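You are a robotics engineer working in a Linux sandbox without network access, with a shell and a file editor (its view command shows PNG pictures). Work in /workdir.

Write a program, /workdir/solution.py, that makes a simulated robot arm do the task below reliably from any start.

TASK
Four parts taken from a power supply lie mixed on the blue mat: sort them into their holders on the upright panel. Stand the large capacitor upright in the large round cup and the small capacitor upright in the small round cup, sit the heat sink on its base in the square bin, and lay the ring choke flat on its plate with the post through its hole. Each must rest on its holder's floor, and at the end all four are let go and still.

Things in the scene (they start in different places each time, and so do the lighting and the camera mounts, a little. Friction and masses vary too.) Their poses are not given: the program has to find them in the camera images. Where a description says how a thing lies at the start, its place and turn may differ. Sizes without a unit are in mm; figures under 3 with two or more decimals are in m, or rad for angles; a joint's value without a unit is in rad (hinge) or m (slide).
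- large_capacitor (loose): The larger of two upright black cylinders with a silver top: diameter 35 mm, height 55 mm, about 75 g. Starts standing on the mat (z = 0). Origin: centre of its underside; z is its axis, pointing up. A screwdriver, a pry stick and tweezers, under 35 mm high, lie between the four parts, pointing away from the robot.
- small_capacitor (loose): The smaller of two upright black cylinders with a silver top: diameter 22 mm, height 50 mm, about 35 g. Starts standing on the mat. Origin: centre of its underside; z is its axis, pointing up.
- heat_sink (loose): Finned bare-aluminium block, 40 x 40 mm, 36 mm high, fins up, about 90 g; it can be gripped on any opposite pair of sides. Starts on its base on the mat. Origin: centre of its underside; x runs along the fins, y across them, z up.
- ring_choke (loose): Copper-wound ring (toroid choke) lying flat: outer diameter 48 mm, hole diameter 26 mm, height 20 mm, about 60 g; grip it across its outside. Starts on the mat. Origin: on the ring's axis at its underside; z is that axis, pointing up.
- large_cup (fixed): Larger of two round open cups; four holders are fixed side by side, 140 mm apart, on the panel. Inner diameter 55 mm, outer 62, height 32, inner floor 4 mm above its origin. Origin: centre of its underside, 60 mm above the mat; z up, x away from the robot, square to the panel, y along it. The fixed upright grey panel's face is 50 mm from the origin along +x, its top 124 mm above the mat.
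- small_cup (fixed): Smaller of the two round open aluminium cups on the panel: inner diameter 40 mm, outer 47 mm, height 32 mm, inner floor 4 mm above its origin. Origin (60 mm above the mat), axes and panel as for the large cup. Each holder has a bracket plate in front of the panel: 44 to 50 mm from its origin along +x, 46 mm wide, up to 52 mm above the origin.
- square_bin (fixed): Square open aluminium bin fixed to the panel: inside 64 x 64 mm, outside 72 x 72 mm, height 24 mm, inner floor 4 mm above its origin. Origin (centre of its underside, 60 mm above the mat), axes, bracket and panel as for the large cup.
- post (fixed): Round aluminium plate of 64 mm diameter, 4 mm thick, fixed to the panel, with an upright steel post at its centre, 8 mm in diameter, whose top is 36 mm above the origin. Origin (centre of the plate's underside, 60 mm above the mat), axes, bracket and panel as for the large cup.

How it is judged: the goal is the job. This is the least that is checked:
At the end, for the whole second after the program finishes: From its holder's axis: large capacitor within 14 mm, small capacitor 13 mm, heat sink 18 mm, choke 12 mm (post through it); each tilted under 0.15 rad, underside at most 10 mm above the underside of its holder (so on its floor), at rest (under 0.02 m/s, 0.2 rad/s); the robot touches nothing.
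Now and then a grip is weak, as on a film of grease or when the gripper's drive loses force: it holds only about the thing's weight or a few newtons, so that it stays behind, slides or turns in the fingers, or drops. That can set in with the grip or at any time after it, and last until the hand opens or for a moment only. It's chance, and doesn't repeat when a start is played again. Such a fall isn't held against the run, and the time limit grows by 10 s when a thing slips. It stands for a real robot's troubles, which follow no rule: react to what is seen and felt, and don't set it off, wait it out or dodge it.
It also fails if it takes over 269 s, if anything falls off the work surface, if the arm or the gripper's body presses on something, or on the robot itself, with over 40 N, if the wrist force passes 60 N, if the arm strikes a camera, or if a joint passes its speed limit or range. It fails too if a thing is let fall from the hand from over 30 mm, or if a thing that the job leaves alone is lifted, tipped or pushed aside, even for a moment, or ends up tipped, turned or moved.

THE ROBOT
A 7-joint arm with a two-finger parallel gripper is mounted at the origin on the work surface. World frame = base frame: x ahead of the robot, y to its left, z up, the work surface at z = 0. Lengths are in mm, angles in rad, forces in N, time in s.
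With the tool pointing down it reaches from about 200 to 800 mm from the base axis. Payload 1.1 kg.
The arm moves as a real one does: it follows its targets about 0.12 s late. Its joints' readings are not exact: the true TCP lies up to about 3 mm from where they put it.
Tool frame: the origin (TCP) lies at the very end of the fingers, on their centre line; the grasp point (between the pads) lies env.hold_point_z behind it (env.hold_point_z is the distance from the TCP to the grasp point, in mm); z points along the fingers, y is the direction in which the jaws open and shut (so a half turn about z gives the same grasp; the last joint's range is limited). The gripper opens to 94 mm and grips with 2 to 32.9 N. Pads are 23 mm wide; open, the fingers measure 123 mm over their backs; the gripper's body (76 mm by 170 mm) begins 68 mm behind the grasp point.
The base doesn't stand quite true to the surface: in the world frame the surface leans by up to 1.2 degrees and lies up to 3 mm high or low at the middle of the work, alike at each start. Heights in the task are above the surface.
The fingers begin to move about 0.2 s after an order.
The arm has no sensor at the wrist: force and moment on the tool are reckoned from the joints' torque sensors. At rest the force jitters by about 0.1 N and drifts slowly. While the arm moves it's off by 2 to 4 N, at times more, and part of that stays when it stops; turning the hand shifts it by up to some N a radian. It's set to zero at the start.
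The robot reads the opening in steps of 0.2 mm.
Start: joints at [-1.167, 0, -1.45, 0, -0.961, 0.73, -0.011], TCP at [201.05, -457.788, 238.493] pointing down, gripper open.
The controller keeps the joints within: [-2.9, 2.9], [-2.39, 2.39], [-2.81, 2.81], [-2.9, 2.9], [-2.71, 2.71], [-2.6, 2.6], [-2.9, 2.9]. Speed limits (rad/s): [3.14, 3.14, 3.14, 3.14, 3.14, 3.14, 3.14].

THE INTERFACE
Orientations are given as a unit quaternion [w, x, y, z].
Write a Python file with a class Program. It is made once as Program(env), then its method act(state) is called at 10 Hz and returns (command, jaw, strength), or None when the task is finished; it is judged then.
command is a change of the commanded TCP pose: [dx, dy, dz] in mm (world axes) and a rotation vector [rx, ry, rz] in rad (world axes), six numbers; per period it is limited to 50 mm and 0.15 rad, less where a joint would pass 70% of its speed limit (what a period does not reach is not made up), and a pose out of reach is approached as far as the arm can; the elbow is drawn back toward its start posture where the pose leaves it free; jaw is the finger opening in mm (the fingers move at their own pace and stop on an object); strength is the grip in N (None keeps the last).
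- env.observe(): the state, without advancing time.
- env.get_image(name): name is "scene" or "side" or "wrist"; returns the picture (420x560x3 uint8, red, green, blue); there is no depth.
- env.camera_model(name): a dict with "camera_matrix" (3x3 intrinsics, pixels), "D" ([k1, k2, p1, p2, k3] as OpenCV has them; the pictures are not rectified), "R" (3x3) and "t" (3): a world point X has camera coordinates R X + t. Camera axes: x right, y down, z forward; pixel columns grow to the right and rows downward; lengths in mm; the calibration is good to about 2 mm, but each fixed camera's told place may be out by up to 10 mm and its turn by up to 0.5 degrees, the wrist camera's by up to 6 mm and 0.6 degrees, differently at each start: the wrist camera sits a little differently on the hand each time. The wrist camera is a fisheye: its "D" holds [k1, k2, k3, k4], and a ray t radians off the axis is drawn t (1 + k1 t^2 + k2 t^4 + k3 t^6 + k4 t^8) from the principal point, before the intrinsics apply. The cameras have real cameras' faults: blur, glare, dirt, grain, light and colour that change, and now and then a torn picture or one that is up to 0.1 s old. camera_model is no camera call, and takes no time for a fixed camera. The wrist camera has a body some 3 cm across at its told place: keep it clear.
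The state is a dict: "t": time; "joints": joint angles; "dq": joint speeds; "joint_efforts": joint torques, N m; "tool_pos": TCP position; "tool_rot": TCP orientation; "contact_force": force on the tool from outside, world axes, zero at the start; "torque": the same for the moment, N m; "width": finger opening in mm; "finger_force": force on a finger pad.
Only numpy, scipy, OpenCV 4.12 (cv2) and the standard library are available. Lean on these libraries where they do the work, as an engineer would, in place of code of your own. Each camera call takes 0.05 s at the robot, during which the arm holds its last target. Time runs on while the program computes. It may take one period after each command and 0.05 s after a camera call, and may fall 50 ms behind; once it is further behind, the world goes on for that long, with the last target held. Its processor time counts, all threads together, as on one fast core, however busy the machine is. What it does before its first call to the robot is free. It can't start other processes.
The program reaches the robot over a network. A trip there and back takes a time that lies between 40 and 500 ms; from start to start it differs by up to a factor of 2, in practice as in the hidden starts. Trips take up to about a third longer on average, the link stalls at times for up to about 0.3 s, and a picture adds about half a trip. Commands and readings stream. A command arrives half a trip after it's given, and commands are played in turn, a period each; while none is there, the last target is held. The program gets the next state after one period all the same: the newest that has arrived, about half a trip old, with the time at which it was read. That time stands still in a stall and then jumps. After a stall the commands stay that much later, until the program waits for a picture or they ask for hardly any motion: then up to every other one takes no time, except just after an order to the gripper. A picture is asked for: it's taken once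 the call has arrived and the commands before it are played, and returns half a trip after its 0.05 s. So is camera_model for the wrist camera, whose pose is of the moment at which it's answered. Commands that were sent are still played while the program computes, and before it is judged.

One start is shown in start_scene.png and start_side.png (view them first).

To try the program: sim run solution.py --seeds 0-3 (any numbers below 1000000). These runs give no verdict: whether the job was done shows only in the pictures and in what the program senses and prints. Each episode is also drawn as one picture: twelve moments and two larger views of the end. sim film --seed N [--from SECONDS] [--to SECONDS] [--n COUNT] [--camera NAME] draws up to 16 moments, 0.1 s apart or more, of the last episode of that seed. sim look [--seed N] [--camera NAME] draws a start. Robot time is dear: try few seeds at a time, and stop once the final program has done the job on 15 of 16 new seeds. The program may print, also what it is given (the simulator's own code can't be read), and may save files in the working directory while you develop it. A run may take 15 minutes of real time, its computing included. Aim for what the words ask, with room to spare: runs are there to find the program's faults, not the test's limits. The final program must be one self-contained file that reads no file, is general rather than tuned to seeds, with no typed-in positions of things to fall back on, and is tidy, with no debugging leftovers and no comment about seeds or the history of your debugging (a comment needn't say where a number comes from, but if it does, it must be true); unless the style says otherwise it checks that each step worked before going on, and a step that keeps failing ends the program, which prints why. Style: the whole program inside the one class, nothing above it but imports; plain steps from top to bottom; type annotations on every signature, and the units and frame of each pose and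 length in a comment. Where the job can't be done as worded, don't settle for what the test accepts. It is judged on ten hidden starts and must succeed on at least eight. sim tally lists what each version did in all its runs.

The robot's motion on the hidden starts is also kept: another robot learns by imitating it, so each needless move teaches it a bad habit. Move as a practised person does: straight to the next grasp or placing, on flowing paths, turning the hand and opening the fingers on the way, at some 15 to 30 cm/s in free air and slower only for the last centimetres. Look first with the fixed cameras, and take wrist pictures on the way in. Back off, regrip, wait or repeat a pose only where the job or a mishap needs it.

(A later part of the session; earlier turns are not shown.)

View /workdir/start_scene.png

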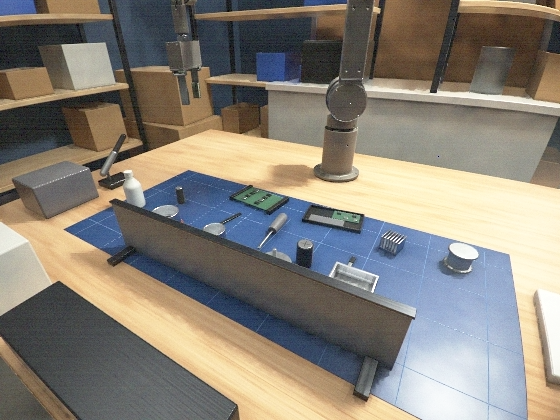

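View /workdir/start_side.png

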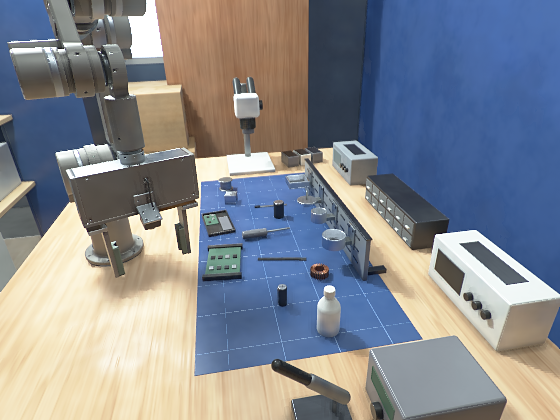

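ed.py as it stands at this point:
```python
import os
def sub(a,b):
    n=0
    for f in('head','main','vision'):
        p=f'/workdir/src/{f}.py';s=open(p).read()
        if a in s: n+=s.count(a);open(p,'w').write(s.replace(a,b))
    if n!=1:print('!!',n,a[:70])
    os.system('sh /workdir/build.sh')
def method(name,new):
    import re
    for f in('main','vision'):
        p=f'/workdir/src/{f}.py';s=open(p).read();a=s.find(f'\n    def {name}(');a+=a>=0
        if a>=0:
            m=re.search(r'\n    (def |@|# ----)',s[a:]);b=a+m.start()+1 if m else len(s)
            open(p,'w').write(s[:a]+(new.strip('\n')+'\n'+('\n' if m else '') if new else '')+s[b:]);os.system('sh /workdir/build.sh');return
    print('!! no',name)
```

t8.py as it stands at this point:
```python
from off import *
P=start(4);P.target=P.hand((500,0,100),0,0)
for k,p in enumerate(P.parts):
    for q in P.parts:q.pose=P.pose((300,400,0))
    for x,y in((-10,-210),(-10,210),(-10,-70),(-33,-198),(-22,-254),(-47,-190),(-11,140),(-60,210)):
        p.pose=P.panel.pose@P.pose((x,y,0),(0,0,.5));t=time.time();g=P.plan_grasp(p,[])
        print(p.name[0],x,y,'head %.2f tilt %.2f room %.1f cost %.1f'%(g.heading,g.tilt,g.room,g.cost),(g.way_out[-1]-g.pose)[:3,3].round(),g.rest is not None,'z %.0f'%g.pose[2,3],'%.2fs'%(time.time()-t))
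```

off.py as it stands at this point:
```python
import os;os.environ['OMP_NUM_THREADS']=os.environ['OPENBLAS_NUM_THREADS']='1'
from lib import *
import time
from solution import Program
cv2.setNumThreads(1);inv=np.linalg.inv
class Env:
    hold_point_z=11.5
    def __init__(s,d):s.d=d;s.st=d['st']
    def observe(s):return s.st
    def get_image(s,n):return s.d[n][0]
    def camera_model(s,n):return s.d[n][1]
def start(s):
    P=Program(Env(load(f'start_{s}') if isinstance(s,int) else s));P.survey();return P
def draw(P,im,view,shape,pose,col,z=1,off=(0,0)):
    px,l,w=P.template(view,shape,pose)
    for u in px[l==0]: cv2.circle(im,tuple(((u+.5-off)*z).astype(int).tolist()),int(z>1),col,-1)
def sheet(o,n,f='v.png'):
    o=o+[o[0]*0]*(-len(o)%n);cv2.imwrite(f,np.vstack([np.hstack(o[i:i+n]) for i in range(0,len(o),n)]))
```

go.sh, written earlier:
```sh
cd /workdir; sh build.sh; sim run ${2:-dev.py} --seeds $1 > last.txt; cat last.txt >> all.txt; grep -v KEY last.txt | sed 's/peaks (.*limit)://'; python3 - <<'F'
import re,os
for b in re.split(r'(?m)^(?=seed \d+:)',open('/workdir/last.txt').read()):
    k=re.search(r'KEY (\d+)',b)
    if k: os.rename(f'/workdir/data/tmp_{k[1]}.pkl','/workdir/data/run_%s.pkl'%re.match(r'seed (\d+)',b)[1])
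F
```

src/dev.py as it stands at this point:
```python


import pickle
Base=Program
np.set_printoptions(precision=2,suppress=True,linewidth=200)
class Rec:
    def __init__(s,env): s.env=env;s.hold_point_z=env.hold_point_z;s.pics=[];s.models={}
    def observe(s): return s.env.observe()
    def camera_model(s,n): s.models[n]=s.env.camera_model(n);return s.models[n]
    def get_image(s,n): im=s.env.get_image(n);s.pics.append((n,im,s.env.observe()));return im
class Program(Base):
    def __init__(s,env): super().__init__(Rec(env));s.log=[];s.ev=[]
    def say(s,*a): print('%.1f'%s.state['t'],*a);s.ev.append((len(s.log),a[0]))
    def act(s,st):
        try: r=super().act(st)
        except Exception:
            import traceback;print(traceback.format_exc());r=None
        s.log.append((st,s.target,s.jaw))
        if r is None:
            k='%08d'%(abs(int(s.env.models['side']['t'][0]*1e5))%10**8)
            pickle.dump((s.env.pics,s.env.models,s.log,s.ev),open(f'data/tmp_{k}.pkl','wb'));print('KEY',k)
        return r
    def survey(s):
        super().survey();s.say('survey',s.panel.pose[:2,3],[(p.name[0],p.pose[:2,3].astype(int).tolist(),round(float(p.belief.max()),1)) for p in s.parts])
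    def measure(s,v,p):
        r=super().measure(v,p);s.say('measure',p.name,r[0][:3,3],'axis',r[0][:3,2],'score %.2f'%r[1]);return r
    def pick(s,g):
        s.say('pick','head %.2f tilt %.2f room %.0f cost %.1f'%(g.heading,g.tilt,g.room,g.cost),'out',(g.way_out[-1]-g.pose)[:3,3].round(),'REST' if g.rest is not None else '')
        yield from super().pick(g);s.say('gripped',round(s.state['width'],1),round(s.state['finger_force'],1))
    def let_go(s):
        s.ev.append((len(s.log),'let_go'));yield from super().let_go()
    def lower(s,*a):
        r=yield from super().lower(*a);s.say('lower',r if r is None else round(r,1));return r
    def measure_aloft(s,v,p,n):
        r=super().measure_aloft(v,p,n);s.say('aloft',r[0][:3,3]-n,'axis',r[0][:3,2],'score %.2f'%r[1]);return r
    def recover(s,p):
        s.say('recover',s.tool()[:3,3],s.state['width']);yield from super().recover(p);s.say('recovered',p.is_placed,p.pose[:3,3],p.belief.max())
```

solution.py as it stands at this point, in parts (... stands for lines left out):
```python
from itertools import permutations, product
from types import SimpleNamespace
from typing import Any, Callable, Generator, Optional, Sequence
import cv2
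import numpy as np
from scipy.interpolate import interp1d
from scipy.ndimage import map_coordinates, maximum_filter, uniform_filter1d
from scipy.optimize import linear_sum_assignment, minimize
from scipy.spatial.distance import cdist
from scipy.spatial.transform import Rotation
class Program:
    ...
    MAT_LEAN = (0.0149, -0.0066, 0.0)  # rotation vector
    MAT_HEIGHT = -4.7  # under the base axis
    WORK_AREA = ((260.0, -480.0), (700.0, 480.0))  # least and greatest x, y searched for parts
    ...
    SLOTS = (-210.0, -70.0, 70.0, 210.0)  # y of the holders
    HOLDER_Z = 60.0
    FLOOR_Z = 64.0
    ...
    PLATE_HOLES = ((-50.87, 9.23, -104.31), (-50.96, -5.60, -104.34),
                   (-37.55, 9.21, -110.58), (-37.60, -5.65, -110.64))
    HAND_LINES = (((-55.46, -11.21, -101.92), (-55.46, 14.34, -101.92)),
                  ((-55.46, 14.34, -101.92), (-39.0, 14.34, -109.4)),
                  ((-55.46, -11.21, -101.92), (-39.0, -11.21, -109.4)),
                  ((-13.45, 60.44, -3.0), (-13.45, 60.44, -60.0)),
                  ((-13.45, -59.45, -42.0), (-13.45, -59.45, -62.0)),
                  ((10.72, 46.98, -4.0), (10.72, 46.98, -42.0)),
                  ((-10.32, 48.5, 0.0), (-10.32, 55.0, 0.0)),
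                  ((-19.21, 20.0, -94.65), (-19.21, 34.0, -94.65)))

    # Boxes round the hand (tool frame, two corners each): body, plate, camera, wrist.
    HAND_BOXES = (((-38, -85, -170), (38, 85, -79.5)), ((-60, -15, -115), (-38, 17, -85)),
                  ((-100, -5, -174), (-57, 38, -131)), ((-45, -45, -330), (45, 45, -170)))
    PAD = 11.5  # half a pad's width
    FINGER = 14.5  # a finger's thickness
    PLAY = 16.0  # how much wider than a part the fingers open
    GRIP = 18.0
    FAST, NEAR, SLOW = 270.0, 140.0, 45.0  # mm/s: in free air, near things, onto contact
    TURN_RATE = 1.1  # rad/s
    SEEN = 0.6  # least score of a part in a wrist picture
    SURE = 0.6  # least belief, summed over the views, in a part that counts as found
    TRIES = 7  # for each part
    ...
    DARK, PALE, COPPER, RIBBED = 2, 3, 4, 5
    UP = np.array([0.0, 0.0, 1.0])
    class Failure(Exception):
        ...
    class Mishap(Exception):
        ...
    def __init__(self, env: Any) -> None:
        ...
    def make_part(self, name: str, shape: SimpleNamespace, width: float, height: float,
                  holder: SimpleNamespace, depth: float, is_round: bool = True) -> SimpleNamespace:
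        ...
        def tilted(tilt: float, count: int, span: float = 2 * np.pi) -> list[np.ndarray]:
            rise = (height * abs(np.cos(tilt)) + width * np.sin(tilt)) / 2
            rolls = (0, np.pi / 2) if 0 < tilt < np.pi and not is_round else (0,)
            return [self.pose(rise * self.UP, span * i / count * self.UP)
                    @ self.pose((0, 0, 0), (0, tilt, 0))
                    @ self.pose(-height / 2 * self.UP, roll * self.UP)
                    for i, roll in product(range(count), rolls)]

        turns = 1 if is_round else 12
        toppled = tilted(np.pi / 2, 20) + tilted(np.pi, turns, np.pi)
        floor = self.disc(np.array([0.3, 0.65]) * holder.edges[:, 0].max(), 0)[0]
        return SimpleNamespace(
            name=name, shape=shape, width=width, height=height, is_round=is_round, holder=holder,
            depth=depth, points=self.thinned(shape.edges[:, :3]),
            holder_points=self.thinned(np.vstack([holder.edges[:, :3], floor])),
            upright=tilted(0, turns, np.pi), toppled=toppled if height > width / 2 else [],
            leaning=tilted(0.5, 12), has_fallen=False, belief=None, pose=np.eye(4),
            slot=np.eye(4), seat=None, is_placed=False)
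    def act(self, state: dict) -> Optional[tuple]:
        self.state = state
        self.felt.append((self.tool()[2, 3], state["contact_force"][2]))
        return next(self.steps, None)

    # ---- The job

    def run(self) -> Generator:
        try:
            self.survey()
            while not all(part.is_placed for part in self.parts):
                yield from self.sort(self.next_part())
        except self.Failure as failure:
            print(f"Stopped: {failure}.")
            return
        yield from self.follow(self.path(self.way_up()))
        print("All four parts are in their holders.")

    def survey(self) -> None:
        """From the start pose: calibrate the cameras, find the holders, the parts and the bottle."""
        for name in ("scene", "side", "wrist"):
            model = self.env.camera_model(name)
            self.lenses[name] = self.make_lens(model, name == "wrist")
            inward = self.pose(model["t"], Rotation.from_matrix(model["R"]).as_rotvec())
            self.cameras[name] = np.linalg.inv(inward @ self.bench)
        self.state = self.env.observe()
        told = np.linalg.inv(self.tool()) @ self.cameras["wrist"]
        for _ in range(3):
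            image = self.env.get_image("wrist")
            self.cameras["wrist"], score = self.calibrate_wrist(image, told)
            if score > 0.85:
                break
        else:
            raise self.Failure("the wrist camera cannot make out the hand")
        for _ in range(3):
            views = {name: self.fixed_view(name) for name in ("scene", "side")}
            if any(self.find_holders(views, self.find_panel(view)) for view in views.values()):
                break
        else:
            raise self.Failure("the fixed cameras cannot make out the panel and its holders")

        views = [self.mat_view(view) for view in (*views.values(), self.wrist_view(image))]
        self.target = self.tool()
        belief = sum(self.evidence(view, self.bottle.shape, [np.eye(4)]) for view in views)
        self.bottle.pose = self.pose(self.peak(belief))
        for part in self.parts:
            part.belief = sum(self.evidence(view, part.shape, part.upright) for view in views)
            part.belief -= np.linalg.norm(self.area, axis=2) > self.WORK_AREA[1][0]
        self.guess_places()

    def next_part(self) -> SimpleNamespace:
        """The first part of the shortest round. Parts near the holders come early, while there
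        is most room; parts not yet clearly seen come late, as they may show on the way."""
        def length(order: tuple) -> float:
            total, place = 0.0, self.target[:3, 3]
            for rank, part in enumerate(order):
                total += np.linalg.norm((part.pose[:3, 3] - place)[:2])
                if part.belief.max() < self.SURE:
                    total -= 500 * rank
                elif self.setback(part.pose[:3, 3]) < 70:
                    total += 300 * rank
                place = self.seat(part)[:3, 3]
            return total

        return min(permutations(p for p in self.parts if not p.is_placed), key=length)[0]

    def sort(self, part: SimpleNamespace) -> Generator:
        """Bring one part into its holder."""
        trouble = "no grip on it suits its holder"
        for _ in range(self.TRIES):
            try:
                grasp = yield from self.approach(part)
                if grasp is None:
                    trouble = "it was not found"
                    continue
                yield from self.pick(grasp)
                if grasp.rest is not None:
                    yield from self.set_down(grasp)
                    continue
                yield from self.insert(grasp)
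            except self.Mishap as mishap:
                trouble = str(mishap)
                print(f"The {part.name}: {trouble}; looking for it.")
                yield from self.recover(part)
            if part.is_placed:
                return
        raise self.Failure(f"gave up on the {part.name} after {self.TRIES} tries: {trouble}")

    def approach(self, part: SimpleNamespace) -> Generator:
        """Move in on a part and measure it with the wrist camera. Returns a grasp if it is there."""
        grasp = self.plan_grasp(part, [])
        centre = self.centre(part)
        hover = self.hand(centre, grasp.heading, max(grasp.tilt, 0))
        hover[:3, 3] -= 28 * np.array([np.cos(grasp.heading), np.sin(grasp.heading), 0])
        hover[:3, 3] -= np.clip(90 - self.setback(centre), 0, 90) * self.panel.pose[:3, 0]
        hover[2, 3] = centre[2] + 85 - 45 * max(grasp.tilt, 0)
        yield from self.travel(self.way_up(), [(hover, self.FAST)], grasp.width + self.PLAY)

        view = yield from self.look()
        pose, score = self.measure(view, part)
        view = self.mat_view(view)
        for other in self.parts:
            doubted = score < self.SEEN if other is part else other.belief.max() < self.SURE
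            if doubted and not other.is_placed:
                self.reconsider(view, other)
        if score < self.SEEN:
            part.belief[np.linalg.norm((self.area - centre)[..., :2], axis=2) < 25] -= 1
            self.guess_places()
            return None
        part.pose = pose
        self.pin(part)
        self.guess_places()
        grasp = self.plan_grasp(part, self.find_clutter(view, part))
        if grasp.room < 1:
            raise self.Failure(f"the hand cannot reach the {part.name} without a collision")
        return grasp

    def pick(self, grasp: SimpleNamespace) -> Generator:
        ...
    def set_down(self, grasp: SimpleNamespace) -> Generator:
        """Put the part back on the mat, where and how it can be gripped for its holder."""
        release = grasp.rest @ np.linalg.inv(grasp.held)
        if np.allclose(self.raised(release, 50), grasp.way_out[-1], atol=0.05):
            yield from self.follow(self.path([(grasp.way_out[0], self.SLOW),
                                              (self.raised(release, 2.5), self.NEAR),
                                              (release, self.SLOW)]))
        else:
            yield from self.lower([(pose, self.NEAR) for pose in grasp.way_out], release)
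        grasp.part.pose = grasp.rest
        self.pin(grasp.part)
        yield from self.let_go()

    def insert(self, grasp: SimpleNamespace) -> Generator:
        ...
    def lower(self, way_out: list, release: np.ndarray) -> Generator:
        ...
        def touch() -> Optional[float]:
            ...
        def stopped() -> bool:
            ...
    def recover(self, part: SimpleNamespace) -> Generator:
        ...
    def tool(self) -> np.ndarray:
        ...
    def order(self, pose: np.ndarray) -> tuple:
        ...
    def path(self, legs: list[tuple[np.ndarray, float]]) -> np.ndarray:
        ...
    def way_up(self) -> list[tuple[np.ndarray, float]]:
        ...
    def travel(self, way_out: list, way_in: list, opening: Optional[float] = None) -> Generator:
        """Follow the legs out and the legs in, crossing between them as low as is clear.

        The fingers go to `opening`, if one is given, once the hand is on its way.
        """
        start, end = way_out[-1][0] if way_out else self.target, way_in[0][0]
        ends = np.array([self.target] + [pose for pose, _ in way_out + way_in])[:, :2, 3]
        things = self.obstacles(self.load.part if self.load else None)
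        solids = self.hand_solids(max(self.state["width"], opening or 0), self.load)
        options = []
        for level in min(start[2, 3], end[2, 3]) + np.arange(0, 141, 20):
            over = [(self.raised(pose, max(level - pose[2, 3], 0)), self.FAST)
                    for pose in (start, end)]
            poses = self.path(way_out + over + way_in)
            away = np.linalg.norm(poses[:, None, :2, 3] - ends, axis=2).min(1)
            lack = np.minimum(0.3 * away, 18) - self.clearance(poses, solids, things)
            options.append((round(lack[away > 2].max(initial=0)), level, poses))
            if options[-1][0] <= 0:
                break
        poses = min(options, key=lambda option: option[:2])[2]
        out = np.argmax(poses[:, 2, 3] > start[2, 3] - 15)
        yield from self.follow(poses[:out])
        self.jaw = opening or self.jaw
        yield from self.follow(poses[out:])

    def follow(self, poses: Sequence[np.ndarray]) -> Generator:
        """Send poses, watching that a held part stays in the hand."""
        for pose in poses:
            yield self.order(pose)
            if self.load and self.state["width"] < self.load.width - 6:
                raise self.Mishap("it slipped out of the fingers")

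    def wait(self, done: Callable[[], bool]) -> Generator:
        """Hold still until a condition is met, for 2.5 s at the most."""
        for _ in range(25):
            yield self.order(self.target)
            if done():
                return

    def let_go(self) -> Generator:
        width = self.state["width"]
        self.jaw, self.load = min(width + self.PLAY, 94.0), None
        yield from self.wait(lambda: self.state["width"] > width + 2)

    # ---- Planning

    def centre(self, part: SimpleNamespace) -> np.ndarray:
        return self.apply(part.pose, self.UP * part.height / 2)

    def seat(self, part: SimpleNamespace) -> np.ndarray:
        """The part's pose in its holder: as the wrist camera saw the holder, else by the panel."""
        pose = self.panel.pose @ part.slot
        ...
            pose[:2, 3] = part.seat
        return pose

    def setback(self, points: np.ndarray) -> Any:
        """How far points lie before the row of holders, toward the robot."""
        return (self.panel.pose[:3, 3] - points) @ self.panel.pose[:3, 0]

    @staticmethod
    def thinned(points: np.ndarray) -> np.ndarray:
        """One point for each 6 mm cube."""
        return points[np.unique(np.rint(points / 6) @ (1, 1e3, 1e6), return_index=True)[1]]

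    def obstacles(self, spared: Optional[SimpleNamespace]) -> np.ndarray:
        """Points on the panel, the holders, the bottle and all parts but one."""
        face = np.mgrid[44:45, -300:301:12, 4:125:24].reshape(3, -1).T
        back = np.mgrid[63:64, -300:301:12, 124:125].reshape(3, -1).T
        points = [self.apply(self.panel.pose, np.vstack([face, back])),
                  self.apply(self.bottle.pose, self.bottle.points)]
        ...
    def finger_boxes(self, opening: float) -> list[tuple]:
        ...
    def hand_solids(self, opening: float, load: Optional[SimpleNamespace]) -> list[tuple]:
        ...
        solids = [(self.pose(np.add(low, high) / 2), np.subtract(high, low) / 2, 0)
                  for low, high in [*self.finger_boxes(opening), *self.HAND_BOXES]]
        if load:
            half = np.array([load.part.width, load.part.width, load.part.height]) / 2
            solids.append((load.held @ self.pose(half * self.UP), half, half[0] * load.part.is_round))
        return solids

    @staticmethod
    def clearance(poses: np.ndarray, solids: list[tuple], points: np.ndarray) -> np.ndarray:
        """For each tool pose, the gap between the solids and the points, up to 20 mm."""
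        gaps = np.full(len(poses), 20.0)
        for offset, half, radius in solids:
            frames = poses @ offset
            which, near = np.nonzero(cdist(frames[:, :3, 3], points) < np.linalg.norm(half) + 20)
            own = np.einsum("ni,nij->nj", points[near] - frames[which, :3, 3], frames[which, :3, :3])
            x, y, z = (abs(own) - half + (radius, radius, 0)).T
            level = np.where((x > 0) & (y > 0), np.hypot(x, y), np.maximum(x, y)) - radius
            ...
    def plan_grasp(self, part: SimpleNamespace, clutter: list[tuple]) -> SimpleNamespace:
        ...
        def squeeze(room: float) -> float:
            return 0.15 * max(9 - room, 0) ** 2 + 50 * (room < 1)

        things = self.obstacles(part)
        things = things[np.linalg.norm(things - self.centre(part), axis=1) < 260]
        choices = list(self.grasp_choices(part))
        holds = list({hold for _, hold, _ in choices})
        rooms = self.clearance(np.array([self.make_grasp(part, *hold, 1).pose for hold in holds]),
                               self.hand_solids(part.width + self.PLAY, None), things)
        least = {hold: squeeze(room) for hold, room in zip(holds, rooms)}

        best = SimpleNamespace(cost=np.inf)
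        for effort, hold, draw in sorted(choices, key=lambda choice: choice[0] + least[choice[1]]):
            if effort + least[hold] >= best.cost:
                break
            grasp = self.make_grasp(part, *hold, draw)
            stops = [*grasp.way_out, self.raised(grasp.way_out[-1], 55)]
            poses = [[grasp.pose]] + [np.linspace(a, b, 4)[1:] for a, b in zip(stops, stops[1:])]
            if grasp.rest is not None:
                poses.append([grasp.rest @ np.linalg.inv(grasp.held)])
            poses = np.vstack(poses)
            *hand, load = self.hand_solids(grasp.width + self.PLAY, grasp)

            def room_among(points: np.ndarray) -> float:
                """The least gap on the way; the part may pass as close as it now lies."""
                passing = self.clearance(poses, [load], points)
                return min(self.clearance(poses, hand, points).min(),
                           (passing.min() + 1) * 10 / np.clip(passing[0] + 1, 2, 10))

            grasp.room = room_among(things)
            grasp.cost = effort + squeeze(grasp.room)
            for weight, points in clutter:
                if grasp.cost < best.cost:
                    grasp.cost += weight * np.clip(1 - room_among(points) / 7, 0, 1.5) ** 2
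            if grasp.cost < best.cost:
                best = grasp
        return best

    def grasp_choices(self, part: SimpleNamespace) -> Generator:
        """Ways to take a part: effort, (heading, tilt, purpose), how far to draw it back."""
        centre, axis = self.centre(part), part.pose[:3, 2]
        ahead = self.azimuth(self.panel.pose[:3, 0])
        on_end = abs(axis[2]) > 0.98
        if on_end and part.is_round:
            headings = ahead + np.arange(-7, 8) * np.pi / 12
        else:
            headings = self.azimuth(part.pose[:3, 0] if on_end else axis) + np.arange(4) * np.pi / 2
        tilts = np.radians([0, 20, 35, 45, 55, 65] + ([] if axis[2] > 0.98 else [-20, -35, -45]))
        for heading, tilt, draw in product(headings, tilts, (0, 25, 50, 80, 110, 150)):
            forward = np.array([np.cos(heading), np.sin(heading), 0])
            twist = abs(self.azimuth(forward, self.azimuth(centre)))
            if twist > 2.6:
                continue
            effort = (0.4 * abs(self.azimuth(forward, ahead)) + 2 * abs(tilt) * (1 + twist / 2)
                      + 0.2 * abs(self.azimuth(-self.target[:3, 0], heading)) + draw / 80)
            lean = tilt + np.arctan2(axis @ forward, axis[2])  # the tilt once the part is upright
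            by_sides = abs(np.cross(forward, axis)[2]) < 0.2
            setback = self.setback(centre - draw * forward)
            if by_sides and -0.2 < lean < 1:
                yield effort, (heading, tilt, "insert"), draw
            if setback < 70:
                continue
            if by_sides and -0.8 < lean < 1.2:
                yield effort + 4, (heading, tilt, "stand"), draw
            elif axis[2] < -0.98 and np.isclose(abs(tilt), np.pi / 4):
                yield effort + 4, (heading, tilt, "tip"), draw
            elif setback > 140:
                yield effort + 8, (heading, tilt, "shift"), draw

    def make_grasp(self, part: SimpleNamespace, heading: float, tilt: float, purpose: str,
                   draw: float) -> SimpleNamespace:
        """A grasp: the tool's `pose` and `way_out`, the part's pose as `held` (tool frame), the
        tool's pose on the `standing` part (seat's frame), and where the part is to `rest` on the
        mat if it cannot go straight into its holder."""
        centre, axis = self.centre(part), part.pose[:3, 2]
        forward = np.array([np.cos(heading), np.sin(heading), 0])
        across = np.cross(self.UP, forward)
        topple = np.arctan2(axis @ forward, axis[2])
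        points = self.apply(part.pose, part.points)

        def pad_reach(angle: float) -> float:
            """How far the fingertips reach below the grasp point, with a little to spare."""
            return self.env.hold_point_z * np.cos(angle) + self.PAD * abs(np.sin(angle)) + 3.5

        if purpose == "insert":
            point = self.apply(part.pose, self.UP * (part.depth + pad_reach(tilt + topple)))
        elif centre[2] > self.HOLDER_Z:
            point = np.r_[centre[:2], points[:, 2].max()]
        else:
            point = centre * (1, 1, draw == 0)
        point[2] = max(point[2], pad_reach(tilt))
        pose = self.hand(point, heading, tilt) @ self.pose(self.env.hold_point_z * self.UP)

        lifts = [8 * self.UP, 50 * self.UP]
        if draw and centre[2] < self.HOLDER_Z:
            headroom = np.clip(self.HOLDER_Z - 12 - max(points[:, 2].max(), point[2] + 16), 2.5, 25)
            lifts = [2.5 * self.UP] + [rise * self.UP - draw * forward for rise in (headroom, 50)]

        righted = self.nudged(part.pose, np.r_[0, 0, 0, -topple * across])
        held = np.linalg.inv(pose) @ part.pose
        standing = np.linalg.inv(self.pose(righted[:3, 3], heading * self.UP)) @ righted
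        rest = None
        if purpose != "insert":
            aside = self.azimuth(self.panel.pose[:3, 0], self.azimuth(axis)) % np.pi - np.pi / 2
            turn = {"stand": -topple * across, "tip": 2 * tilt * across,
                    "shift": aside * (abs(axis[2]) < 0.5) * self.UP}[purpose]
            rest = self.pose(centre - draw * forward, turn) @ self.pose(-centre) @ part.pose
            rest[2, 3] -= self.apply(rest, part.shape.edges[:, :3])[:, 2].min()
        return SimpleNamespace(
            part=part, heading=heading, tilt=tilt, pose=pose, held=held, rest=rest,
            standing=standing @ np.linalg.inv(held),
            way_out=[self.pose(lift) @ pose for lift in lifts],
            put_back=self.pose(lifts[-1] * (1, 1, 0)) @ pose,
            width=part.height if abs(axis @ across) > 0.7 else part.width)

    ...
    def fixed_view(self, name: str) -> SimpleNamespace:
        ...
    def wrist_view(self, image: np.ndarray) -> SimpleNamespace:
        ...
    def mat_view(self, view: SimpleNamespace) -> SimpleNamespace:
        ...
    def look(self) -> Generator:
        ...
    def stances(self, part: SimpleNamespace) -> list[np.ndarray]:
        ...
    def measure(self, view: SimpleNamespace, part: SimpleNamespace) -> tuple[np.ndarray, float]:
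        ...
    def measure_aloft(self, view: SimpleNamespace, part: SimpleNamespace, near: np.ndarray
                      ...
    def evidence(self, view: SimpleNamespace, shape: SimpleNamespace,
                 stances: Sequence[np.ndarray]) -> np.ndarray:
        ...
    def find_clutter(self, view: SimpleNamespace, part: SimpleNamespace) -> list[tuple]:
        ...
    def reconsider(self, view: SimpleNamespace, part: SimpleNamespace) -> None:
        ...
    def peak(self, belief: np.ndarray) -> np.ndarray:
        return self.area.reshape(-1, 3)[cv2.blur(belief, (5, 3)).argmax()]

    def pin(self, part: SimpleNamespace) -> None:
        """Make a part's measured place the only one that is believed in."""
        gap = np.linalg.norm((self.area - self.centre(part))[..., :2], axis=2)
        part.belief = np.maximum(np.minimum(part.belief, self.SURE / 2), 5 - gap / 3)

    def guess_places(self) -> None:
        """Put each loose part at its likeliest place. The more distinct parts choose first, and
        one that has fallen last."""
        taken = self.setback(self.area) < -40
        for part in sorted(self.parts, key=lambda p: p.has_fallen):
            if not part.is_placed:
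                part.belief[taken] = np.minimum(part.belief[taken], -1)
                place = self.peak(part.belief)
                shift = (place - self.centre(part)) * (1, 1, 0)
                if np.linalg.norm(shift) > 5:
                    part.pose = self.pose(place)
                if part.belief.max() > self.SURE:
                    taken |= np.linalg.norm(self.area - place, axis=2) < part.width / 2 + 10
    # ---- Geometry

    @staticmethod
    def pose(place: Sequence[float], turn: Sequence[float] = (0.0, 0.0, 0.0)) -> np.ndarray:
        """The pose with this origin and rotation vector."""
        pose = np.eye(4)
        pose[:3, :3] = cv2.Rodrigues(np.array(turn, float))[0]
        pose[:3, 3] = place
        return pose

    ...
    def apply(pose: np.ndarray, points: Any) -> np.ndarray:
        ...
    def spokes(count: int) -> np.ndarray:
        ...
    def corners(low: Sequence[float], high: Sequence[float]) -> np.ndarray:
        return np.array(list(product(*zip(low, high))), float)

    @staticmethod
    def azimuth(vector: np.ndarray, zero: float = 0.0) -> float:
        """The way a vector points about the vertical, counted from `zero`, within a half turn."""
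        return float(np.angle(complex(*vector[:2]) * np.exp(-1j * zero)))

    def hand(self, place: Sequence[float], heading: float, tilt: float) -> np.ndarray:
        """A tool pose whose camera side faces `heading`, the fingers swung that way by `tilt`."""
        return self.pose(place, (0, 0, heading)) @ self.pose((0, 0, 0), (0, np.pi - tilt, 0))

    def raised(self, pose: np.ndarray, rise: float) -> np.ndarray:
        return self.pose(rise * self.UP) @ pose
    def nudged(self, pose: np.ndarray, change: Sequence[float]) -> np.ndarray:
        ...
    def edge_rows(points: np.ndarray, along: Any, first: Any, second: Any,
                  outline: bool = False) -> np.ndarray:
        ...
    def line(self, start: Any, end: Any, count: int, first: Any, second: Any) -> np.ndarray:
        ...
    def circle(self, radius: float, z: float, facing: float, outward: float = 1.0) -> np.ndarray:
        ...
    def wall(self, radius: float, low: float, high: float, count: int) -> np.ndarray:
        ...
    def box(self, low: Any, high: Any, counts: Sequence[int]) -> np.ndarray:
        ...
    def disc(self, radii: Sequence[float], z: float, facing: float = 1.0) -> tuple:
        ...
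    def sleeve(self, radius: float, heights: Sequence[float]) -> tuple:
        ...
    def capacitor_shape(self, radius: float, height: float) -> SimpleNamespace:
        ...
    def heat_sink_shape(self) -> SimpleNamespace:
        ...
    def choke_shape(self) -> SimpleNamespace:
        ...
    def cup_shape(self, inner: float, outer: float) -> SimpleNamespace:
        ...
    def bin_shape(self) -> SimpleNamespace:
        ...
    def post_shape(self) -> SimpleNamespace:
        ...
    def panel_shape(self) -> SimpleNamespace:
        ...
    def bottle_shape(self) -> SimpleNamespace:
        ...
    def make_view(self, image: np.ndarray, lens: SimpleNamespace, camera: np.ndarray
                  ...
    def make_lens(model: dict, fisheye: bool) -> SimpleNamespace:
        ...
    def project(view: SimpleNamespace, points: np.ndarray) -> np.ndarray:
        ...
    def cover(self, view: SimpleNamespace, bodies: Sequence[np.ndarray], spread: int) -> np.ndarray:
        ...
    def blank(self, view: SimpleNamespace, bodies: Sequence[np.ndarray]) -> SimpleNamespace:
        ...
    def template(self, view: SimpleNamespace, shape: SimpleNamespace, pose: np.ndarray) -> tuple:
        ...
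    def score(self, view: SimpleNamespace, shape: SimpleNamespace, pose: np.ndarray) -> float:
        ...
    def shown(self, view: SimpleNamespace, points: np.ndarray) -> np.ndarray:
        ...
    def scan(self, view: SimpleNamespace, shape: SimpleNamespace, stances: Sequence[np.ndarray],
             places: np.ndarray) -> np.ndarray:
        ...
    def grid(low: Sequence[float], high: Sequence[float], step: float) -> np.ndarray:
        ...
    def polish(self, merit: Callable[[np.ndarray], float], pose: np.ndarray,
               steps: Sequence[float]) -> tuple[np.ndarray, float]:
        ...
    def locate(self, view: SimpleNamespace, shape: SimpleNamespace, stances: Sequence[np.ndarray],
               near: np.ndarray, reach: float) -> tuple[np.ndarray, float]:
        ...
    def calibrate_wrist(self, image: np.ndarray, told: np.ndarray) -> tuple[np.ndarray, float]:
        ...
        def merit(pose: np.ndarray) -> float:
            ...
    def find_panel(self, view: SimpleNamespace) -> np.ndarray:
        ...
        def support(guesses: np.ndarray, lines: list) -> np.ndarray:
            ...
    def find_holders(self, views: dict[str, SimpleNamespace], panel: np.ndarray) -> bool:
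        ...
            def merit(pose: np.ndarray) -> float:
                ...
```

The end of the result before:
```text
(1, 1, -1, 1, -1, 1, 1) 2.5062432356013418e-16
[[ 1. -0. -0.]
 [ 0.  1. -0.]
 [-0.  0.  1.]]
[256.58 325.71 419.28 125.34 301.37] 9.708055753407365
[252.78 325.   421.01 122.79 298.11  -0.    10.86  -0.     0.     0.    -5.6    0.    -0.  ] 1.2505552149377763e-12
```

```bash
cd /workdir; python3 - <<'E'
from ed import *
sub("    # Boxes round the hand","""    # The arm, fitted to its own readings: each joint's axis and the link after it (joint frame).
    JOINT_AXES = ((0, 0, 1), (0, 1, 0), (0, -1, 0), (0, 0, 1), (0, -1, 0), (0, 1, 0), (0, 0, 1))
    LINKS = ((0, 10.86, 252.78), (0, 0, 325.0), (0, 0, 421.01), (0, -5.6, 0), (0, 0, 122.79),
             (0, 0, 298.11), (0, 0, 0))
    JOINT_RANGES = (2.9, 2.39, 2.81, 2.9, 2.71, 2.6, 2.9)
    JOINT_STEP = 0.15  # most that a joint is asked to turn in a period

    # Boxes round the hand""")
sub("import maximum_filter","import maximum_filter") if 0 else None
method('path','''
    def joint_path(self, poses: np.ndarray) -> np.ndarray:
        """The joint angles to be expected as the tool goes through poses that lie close together."""
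        joints, rows = self.state["joints"], []
        for goal in self.bench @ np.array([poses[0], poses[0], *poses]):
            turn, place, axes, pivots = np.eye(3), np.zeros(3), [], []
            for angle, axis, link in zip(joints, np.array(self.JOINT_AXES, float), self.LINKS):
                axes.append(turn @ axis)
                pivots.append(place)
                turn = turn @ cv2.Rodrigues(angle * axis)[0]
                place = place + turn @ link
            jacobian = np.c_[np.cross(axes, place - pivots), axes].T
            error = np.r_[goal[:3, 3] - place, cv2.Rodrigues(goal[:3, :3] @ turn.T)[0][:, 0]]
            joints = joints + np.linalg.lstsq(jacobian, error)[0]
            rows.append(joints)
        return np.array(rows[2:])

    @staticmethod
    def blend(poses: np.ndarray, times: np.ndarray, clock: np.ndarray,
              windows: Sequence[int] = ()) -> np.ndarray:
        """Poses given at `times`, read off at `clock` and averaged over so many readings."""
        quats = Rotation.from_matrix(poses[:, :3, :3]).as_quat()
        quats[1:] *= np.cumprod(np.copysign(1, (quats[1:] * quats[:-1]).sum(1)))[:, None]
        rows = interp1d(times, np.c_[poses[:, :3, 3], quats], axis=0)(np.clip(clock, 0, times[-1]))
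        for window in windows:
            rows = uniform_filter1d(rows, window, axis=0, mode="nearest")
        blended = np.tile(np.eye(4), (len(rows), 1, 1))
        blended[:, :3, 3] = rows[:, :3]
        blended[:, :3, :3] = Rotation.from_quat(rows[:, 3:]).as_matrix()
        return blended

    def path(self, legs: list[tuple[np.ndarray, float]]) -> np.ndarray:
        """Tool poses, a period apart, along legs (end pose, speed) with the corners rounded."""
        poses = np.array([self.target] + [pose for pose, _ in legs])
        turns = Rotation.from_matrix(poses[:, :3, :3])
        lengths = np.linalg.norm(np.diff(poses[:, :3, 3], axis=0), axis=1)
        spans = np.maximum(lengths / [speed for _, speed in legs],
                           (turns[1:] * turns[:-1].inv()).magnitude() / self.TURN_RATE)
        times = np.r_[0, np.cumsum(spans + 1e-6)]
        return self.blend(poses, times, np.arange(-0.2, times[-1] + 0.3, 0.01), (29, 13))[10::10]

    def paced(self, poses: np.ndarray) -> np.ndarray:
        """A path slowed where a joint could not keep up, as happens with the wrist near straight."""
        poses = np.array([self.target, *poses])
        need = abs(np.diff(self.joint_path(poses), axis=0)).max(1) / self.JOINT_STEP
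        times = np.r_[0, np.cumsum(uniform_filter1d(maximum_filter(np.maximum(need, 1), 3), 3))]
        return self.blend(poses, times, np.arange(1, times[-1] + 0.99))
''')
sub("poses = min(options, key=lambda option: option[:2])[2]","poses = self.paced(min(options, key=lambda option: option[:2])[2])")
sub("""            yield from self.follow(self.path([(grasp.way_out[0], self.SLOW),
                                              (self.raised(release, 2.5), self.NEAR),
                                              (release, self.SLOW)]))
""","""            legs = [(grasp.way_out[0], self.SLOW), (self.raised(release, 2.5), self.NEAR),
                    (release, self.SLOW)]
            yield from self.follow(self.paced(self.path(legs)))
""")
method('follow','''
    def follow(self, poses: Sequence[np.ndarray]) -> Generator:
        """Send poses, watching that a held part stays in the hand and that nothing is struck."""
        for pose in poses:
            yield self.order(pose)
            if self.load and self.state["width"] < self.load.width - 6:
                raise self.Mishap("it slipped out of the fingers")
            if np.linalg.norm(self.state["contact_force"]) > 25:
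                yield self.order(self.tool())
                yield from self.wait(lambda: np.linalg.norm(self.state["contact_force"]) < 15)
                raise self.Mishap("the hand met something")
''')
sub("""            grasp.cost = effort + squeeze(grasp.room)
""","""            grasp.cost = effort + squeeze(grasp.room)
            if grasp.cost < best.cost:
                way_in = [(pose, self.FAST) for pose in (grasp.way_out[-1], grasp.pose)]
                joints = abs(self.joint_path(self.path(way_in)))
                if (self.JOINT_RANGES - joints).min() < 0.18:
                    grasp.room, grasp.cost = -1, grasp.cost + 100
                grasp.cost += 0.7 * joints[:, 3].max()
""")
sub("""        hover = self.hand(centre, grasp.heading, max(grasp.tilt, 0))
        hover[:3, 3] -= 28 * np.array([np.cos(grasp.heading), np.sin(grasp.heading), 0])
        hover[:3, 3] -= np.clip(90 - self.setback(centre), 0, 90) * self.panel.pose[:3, 0]
        hover[2, 3] = centre[2] + 85 - 45 * max(grasp.tilt, 0)
""","""        # The picture is taken short of the part, the more so where a holder could hide it.
        tilt = np.clip(grasp.tilt, 0, 0.8)
        gap = min(np.linalg.norm((self.seat(p)[:3, 3] - centre)[:2]) for p in self.parts)
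        short = np.clip(90 - gap, 0, 40 + 50 * tilt) * (centre[2] < self.HOLDER_Z)
        hover = self.hand(centre + (85 - 35 * tilt) * self.UP, grasp.heading, tilt)
        hover[:3, 3] -= 28 * self.bearing(grasp.heading) + short * self.panel.pose[:3, 0]
""")
s=open('src/main.py').read().replace("np.array([np.cos(heading), np.sin(heading), 0])","self.bearing(heading)");open('src/main.py','w').write(s)
sub("    def hand(self,",'''    @staticmethod
    def bearing(heading: float) -> np.ndarray:
        return np.array([np.cos(heading), np.sin(heading), 0.0])

    def hand(self,''')
s=open('src/main.py').read();a=s.index("        pose, score = self.measure(view, part)\n");b=s.index("        grasp = self.plan_grasp(part, self.find_clutter")
s=s[:a]+'''        found = self.identify(view, part)
        view = self.mat_view(view)
        for other in self.loose():
            if other.belief.max() < self.SURE or (other is part and not found):
                self.reconsider(view, other)
        self.guess_places()
        if not found:
            return None
'''+s[b:];open('src/main.py','w').write(s)
method('measure','''
    def identify(self, view: SimpleNamespace, part: SimpleNamespace) -> bool:
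        """Measure a part where it is thought to be. Returns whether it is there, and not a
        part that looks like it."""
        centre = self.centre(part)
        alike = [p for p in self.loose() if p.depth == part.depth]
        fits = [(*self.measure(view, p, centre), p) for p in alike]
        own = fits[alike.index(part)][0]
        pose, score, winner = max((fit for fit in fits if np.linalg.norm((fit[0] - own)[:2, 3]) < 22),
                                  key=lambda fit: fit[1])
        if score > self.SEEN:
            winner.pose = pose
            self.pin(winner)
        if score > self.SEEN and winner is part:
            return True
        near = np.linalg.norm((self.area - centre)[..., :2], axis=2) < 25
        part.belief[near] = np.minimum(part.belief[near], 0) - 0.3
        return False

    def measure(self, view: SimpleNamespace, part: SimpleNamespace, near: np.ndarray
                ) -> tuple[np.ndarray, float]:
        """A part's best pose near a point, and the score of what shows of it."""
        if near[2] > self.HOLDER_Z:
            return self.measure_aloft(view, part, near)
        view = self.mat_view(view)
        pose, score = self.locate(view, part.shape, self.stances(part), near, 32)
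        return pose, score / max(self.shown(view, self.apply(pose, part.points)).mean(), 0.5)
''')
sub("own = fits[alike.index(part)][0]","own = next(pose for pose, _, p in fits if p is part)")
method('guess_places','''
    def guess_places(self) -> None:
        """Put the loose parts at the places that are likeliest together, no two at the same."""
        def share_out(order: tuple) -> tuple[float, list]:
            free, total, places = before_panel.copy(), 0.0, []
            for part in order:
                belief = np.where(free, part.belief, -9.0)
                places.append((part, self.peak(belief)))
                total += belief.max()
                x, y, _ = places[-1][1]
                free &= np.hypot(self.area[:, :1, 0] - x, self.area[:1, :, 1] - y) > 30
            return total, places

        before_panel = self.setback(self.area) > -40
        for part, place in max(map(share_out, permutations(self.loose())), key=lambda s: s[0])[1]:
            if np.linalg.norm((place - self.centre(part))[:2]) > 5:
                part.pose = self.pose(place)
''')
sub("    def centre(self,",'''    def loose(self) -> list[SimpleNamespace]:
        return [part for part in self.parts if not part.is_placed]

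    def centre(self,''')
sub("permutations(p for p in self.parts if not p.is_placed)","permutations(self.loose())")
method('run','''
    def run(self) -> Generator:
        try:
            self.survey()
            while self.loose():
                yield from self.sort(self.next_part())
            yield from self.follow(self.paced(self.path(self.way_up())))
            print("All four parts are in their holders.")
        except (self.Failure, self.Mishap) as reason:
            print(f"Stopped: {reason}.")
''')
method('sort','''
    def sort(self, part: SimpleNamespace) -> Generator:
        """Bring one part into its holder, unless it is not where it was thought to be."""
        while not part.is_placed:
            if len(part.troubles) >= self.TRIES:
                raise self.Failure(f"gave up on the {part.name}: {'; '.join(part.troubles)}")
            grasp = yield from self.approach(part)
            if grasp is None:
                part.troubles.append("it was not found")
                return
            try:
                yield from self.pick(grasp)
                if grasp.rest is None:
                    yield from self.insert(grasp)
                else:
                    yield from self.set_down(grasp)
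                    part.troubles.append("it needed another grip")
            except self.Mishap as mishap:
                print(f"The {part.name}: {mishap}; looking for it.")
                part.troubles.append(str(mishap))
                yield from self.recover(grasp)
''')
sub("seat=None, is_placed=False)","seat=None, is_placed=False, troubles=[])")
method('recover','''
    def recover(self, grasp: SimpleNamespace) -> Generator:
        """After a mishap, draw back to where the wrist camera overlooks the spot, and search."""
        part, spot = grasp.part, self.tool()[:3, 3]
        if self.state["width"] < part.width - 6:
            self.load = None
        else:
            yield from self.let_go()
        part.pose = self.pose((spot - self.centre(part)) * (1, 1, 0)) @ part.pose
        part.has_fallen = True
        way = [self.raised(self.target, np.clip(160 - self.target[2, 3], 0, 50))]
        if self.target[2, 3] < self.HOLDER_Z and self.setback(self.target[:3, 3]) < 70:
            way = grasp.way_out[1:]  # out from under the holders first
        ahead, left = self.panel.pose[:3, :2].T
        place = spot - (35 if spot[2] > self.HOLDER_Z else 60) * ahead + 35 * left
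        lookout = self.hand((*place[:2], 160), self.azimuth(ahead), 0)
        yield from self.travel([(pose, self.NEAR) for pose in way], [(lookout, self.FAST)],
                               part.width + self.PLAY)
        self.search((yield from self.look()), part)
''')
sub("    def measure_aloft(",'''    def search(self, view: SimpleNamespace, part: SimpleNamespace) -> None:
        """Find a part that was lost: seated in its holder, on the mat, or astray in a holder."""
        seat = self.seat(part)[:3, 3]
        pose, score = self.measure_aloft(view, part, seat)
        if score > self.SEEN and pose[2, 2] > np.cos(0.12) and np.linalg.norm(pose[:3, 3] - seat) < 14:
            part.pose, part.is_placed = pose, True
            return
        views = [self.mat_view(v) for v in (view, *map(self.fixed_view, ("scene", "side")))]
        part.belief = sum(self.evidence(v, part.shape, self.stances(part)) for v in views)
        self.guess_places()
        near = np.linalg.norm((self.area - self.centre(part))[..., :2], axis=2) < 10
        if part.belief[near].max() < self.SURE:
            floors = np.array([self.seat(other)[:3, 3] for other in self.loose()])
            fits = [self.measure_aloft(view, part, f) for f in floors[self.shown(view, floors) > 0]]
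            pose, score = max(fits, key=lambda fit: fit[1], default=(pose, score))
            if score > self.SEEN:
                part.pose = pose
                self.pin(part)

    def measure_aloft(''')
E
python3 - <<'E'
s=open('/workdir/src/dev.py').read()
s=s.replace("def measure(s,v,p):\n        r=super().measure(v,p)","def measure(s,v,p,n):\n        r=super().measure(v,p,n)")
s=s.replace("def recover(s,p):\n        s.say","def recover(s,g):\n        p=g.part;s.say").replace("super().recover(p)","super().recover(g)")
s=s.replace("        if r is None:\n","        if r is None or np.linalg.norm(st['contact_force'])>30:\n")
open('/workdir/src/dev.py','w').write(s)
E
sed -i 's/^P=start(4);P.target=.*/P=start(4);P.state=load("survey_4")[0][5][1];P.target=P.tool()/' t8.py; python3 t8.py | awk 'NR%4==2'; python3 - <<'E'
from off import *
import cProfile,pstats
cProfile.run('start(16)','p.out');pstats.Stats('p.out').sort_stats('cumtime').print_stats(14)
E
sh go.sh 16,1,13
```

```text
r -10 210 head -0.08 tilt 0.96 room 6.8 cost 5.3 [-80.   6.  50.] False z 13 0.18s
r -47 -190 head -0.34 tilt 0.35 room 7.8 cost 1.5 [-24.   8.  50.] False z 7 0.13s
l -10 210 head -0.08 tilt 0.96 room 5.8 cost 10.0 [-80.   6.  50.] True z 13 0.21s
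l -47 -190 head -0.34 tilt 0.00 room 10.0 cost 0.5 [-24.   8.  50.] False z 32 0.13s
s -10 210 head -0.08 tilt 1.13 room 8.5 cost 9.2 [-80.   6.  50.] True z 14 0.27s
s -47 -190 head -0.34 tilt 0.00 room 9.9 cost 0.2 [ 0.  0. 50.] False z 32 0.10s
h -10 210 head 5.13 tilt 1.13 room 3.0 cost 16.6 [-61. 137.  50.] True z 14 0.06s
h -47 -190 head 5.13 tilt 0.61 room 8.2 cost 3.3 [-10.  23.  50.] False z 30 0.06s
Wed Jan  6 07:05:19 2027    p.out

         474672 function calls (469772 primitive calls) in 2.584 seconds

   Ordered by: cumulative time
   List reduced from 325 to 14 due to restriction <14>

   ncalls  tottime  percall  cumtime  percall filename:lineno(function)
        1    0.000    0.000    2.597    2.597 {built-in method builtins.exec}
        1    0.000    0.000    2.597    2.597 <string>:1(<module>)
        1    0.000    0.000    2.597    2.597 /workdir/off.py:12(start)
        1    0.004    0.004    2.547    2.547 /workdir/solution.py:144(survey)
 5146/254    0.012    0.000    1.670    0.007 {built-in method builtins.sum}
       15    0.044    0.003    1.419    0.095 /workdir/solution.py:749(evidence)
       16    0.000    0.000    1.281    0.080 /workdir/solution.py:172(<genexpr>)
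       49    0.318    0.006    1.179    0.024 /workdir/solution.py:1070(scan)
     3517    0.464    0.000    0.920    0.000 /workdir/solution.py:1030(template)
        8    0.000    0.000    0.601    0.075 /workdir/solution.py:1100(polish)
      617    0.001    0.000    0.552    0.001 {built-in method builtins.any}


seed 16: ran (43.43 s, 1.72 s of it while the program computed)
   {'wrist_N': 8.72, 'joint_speed': 0.47}
  printed:
    3.1 survey [607.3  -96.99] [('r', [380, -384], 2.4), ('l', [576, -12], 1.0), ('s', [508, -68], 2.5), ('h', [444, 180], 1.0)]
    6.4 measure ring choke [ 380.15 -380.48    0.  ] axis [0. 0. 1.] score 1.02
    6.4 pick head -0.03 tilt 0.00 room 20 cost 0.0 out [ 0.  0. 50.] 
    8.5 gripped 47.6 18.0
    13.2 lower 1.0
    16.6 measure large capacitor [574.57 -15.24   0.  ] axis [0. 0. 1.] score 0.84
    16.6 measure small capacitor [567.   -14.73   0.  ] axis [0. 0. 1.] score 0.56
    16.6 pick head -0.56 tilt 0.61 room 5 cost 4.6 out [-21.  13.  50.] 
    19.2 gripped 34.7 18.0
    22.3 lower 0.8
    25.5 measure small capacitor [506.65 -63.75   0.  ] axis [0. 0. 1.] score 0.88
    25.5 pick head -0.04 tilt 0.00 room 20 cost 0.0 out [ 0.  0. 50.] 
    27.6 gripped 21.6 18.0
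    30.4 lower 0.8
    33.8 measure heat sink [441.84 180.56   0.  ] axis [0. 0. 1.] score 1.41
    33.8 pick head 0.01 tilt 0.00 room 20 cost 0.0 out [ 0.  0. 50.] 
    35.9 gripped 39.9 18.0
    39.9 lower 0.4
    All four parts are in their holders.
seed 1: ran (91.3 s, 11.03 s of it while the program computed)
   {'wrist_N': 11.07, 'joint_speed': 0.47}
  printed:
    3.1 survey [563.06 101.37] [('r', [564, -156], 1.0), ('l', [384, 280], 2.1), ('s', [316, -340], 2.6), ('h', [508, 408], 0.5)]
    6.6 measure large capacitor [ 312.39 -345.63    0.  ] axis [0. 0. 1.] score 0.31
    6.6 measure small capacitor [ 315.43 -337.81    0.  ] axis [0. 0. 1.] score 0.82
    6.6 pick head 0.09 tilt 0.00 room 20 cost 0.0 out [ 0.  0. 50.] 
    9.0 gripped 21.6 18.0
    14.7 lower 0.9
    18.2 measure large capacitor [383.56 283.62   0.  ] axis [0. 0. 1.] score 0.91
    18.2 pick head 0.09 tilt 0.00 room 20 cost 0.0 out [ 0.  0. 50.] 
    20.5 gripped 34.7 18.3
    The large capacitor: it slipped out of the fingers; looking for it.
    21.6 recover [383.08 280.15  61.17] 15.624
    24.1 aloft [-18. -18.   0.] axis [0. 0. 1.] score 0.00
    24.1 recovered False [383.08 280.15   0.  ] 2.56259241104126
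    28.3 measure large capacitor [380.27 280.4    0.  ] axis [0. 0. 1.] score 0.96
    28.3 pick head 0.09 tilt 0.00 room 20 cost 0.0 out [ 0.  0. 50.] 
    30.7 gripped 34.7 18.0
    36.0 lower 0.7
    39.5 measure ring choke [ 558.67 -151.17    0.  ] axis [0. 0. 1.] score 0.96
    39.5 pick head 0.34 tilt 0.61 room 10 cost 2.5 out [-24.  -8.  50.] 
    41.9 gripped 47.4 18.0
    46.2 lower 1.1
    50.1 measure heat sink [499.32   0.48   0.  ] axis [0. 0. 1.] score 1.30
    50.1 pick head 0.42 tilt 0.00 room 10 cost 0.2 out [ 0.  0. 50.] 
    52.5 gripped 39.9 18.0
    55.5 lower None
    The heat sink: the holder's floor was not felt where it should be; looking for it.
    55.5 recover [566.72  33.39  85.47] 39.928000000000004
    58.5 aloft [0.05 0.95 4.67] axis [ 0.07 -0.48  0.87] score 0.98
    58.5 recovered False [504. 408.   0.] 0.6519772489458063
    65.2 measure heat sink [491.13 416.93  20.  ] axis [1.   0.01 0.  ] score 0.52
    68.9 measure heat sink [290.82 -22.67  36.  ] axis [-0.  0. -1.] score 0.35
    72.1 measure heat sink [452.5   53.47  20.  ] axis [0.26 0.97 0.  ] score 0.51
    75.9 measure heat sink [446.17 418.43  36.  ] axis [ 0.  0. -1.] score 0.35
    78.4 measure heat sink [355.49 450.01   0.  ] axis [0. 0. 1.] score 0.64
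    78.4 pick head 6.60 tilt 0.00 room 20 cost 0.6 out [ 0.  0. 50.] 
    The heat sink: the fingers did not close on its sides; looking for it.
    80.7 recover [356.05 449.56  24.76] 54.808
    83.7 aloft [-18. -18.   0.] axis [0. 0. 1.] score 0.00
    83.7 recovered False [512. 436.   0.] 0.586538705744496
    89.2 measure heat sink [493.89 420.19  20.  ] axis [1. 0. 0.] score 0.57
    Stopped: gave up on the heat sink: the holder's floor was not felt where it should be; it was not found; it was not found; it was not found; it was not found; the fingers did not close on its sides; it was not found.
seed 13: ran (8.77 s, 1.62 s of it while the program computed)
   {'wrist_N': 0.74, 'joint_speed': 0.35}
  printed:
    2.7 survey [582.67 -73.14] [('r', [472, 252], 1.9), ('l', [568, -68], 0.9), ('s', [488, 16], 1.9), ('h', [580, -28], 0.5)]
    6.8 measure large capacitor [578.23 -62.84   0.  ] axis [0. 0. 1.] score 1.18
    6.8 measure small capacitor [572.35 -64.66   0.  ] axis [0. 0. 1.] score 0.80
    Stopped: the hand cannot reach the large capacitor without a collision.
seed 1 drawn, picture: /workdir/pics/film_40_1.png
seed 13 drawn, picture: /workdir/pics/film_40_13.png
seed 16 drawn, picture: /workdir/pics/film_40_16.png
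3 run
```

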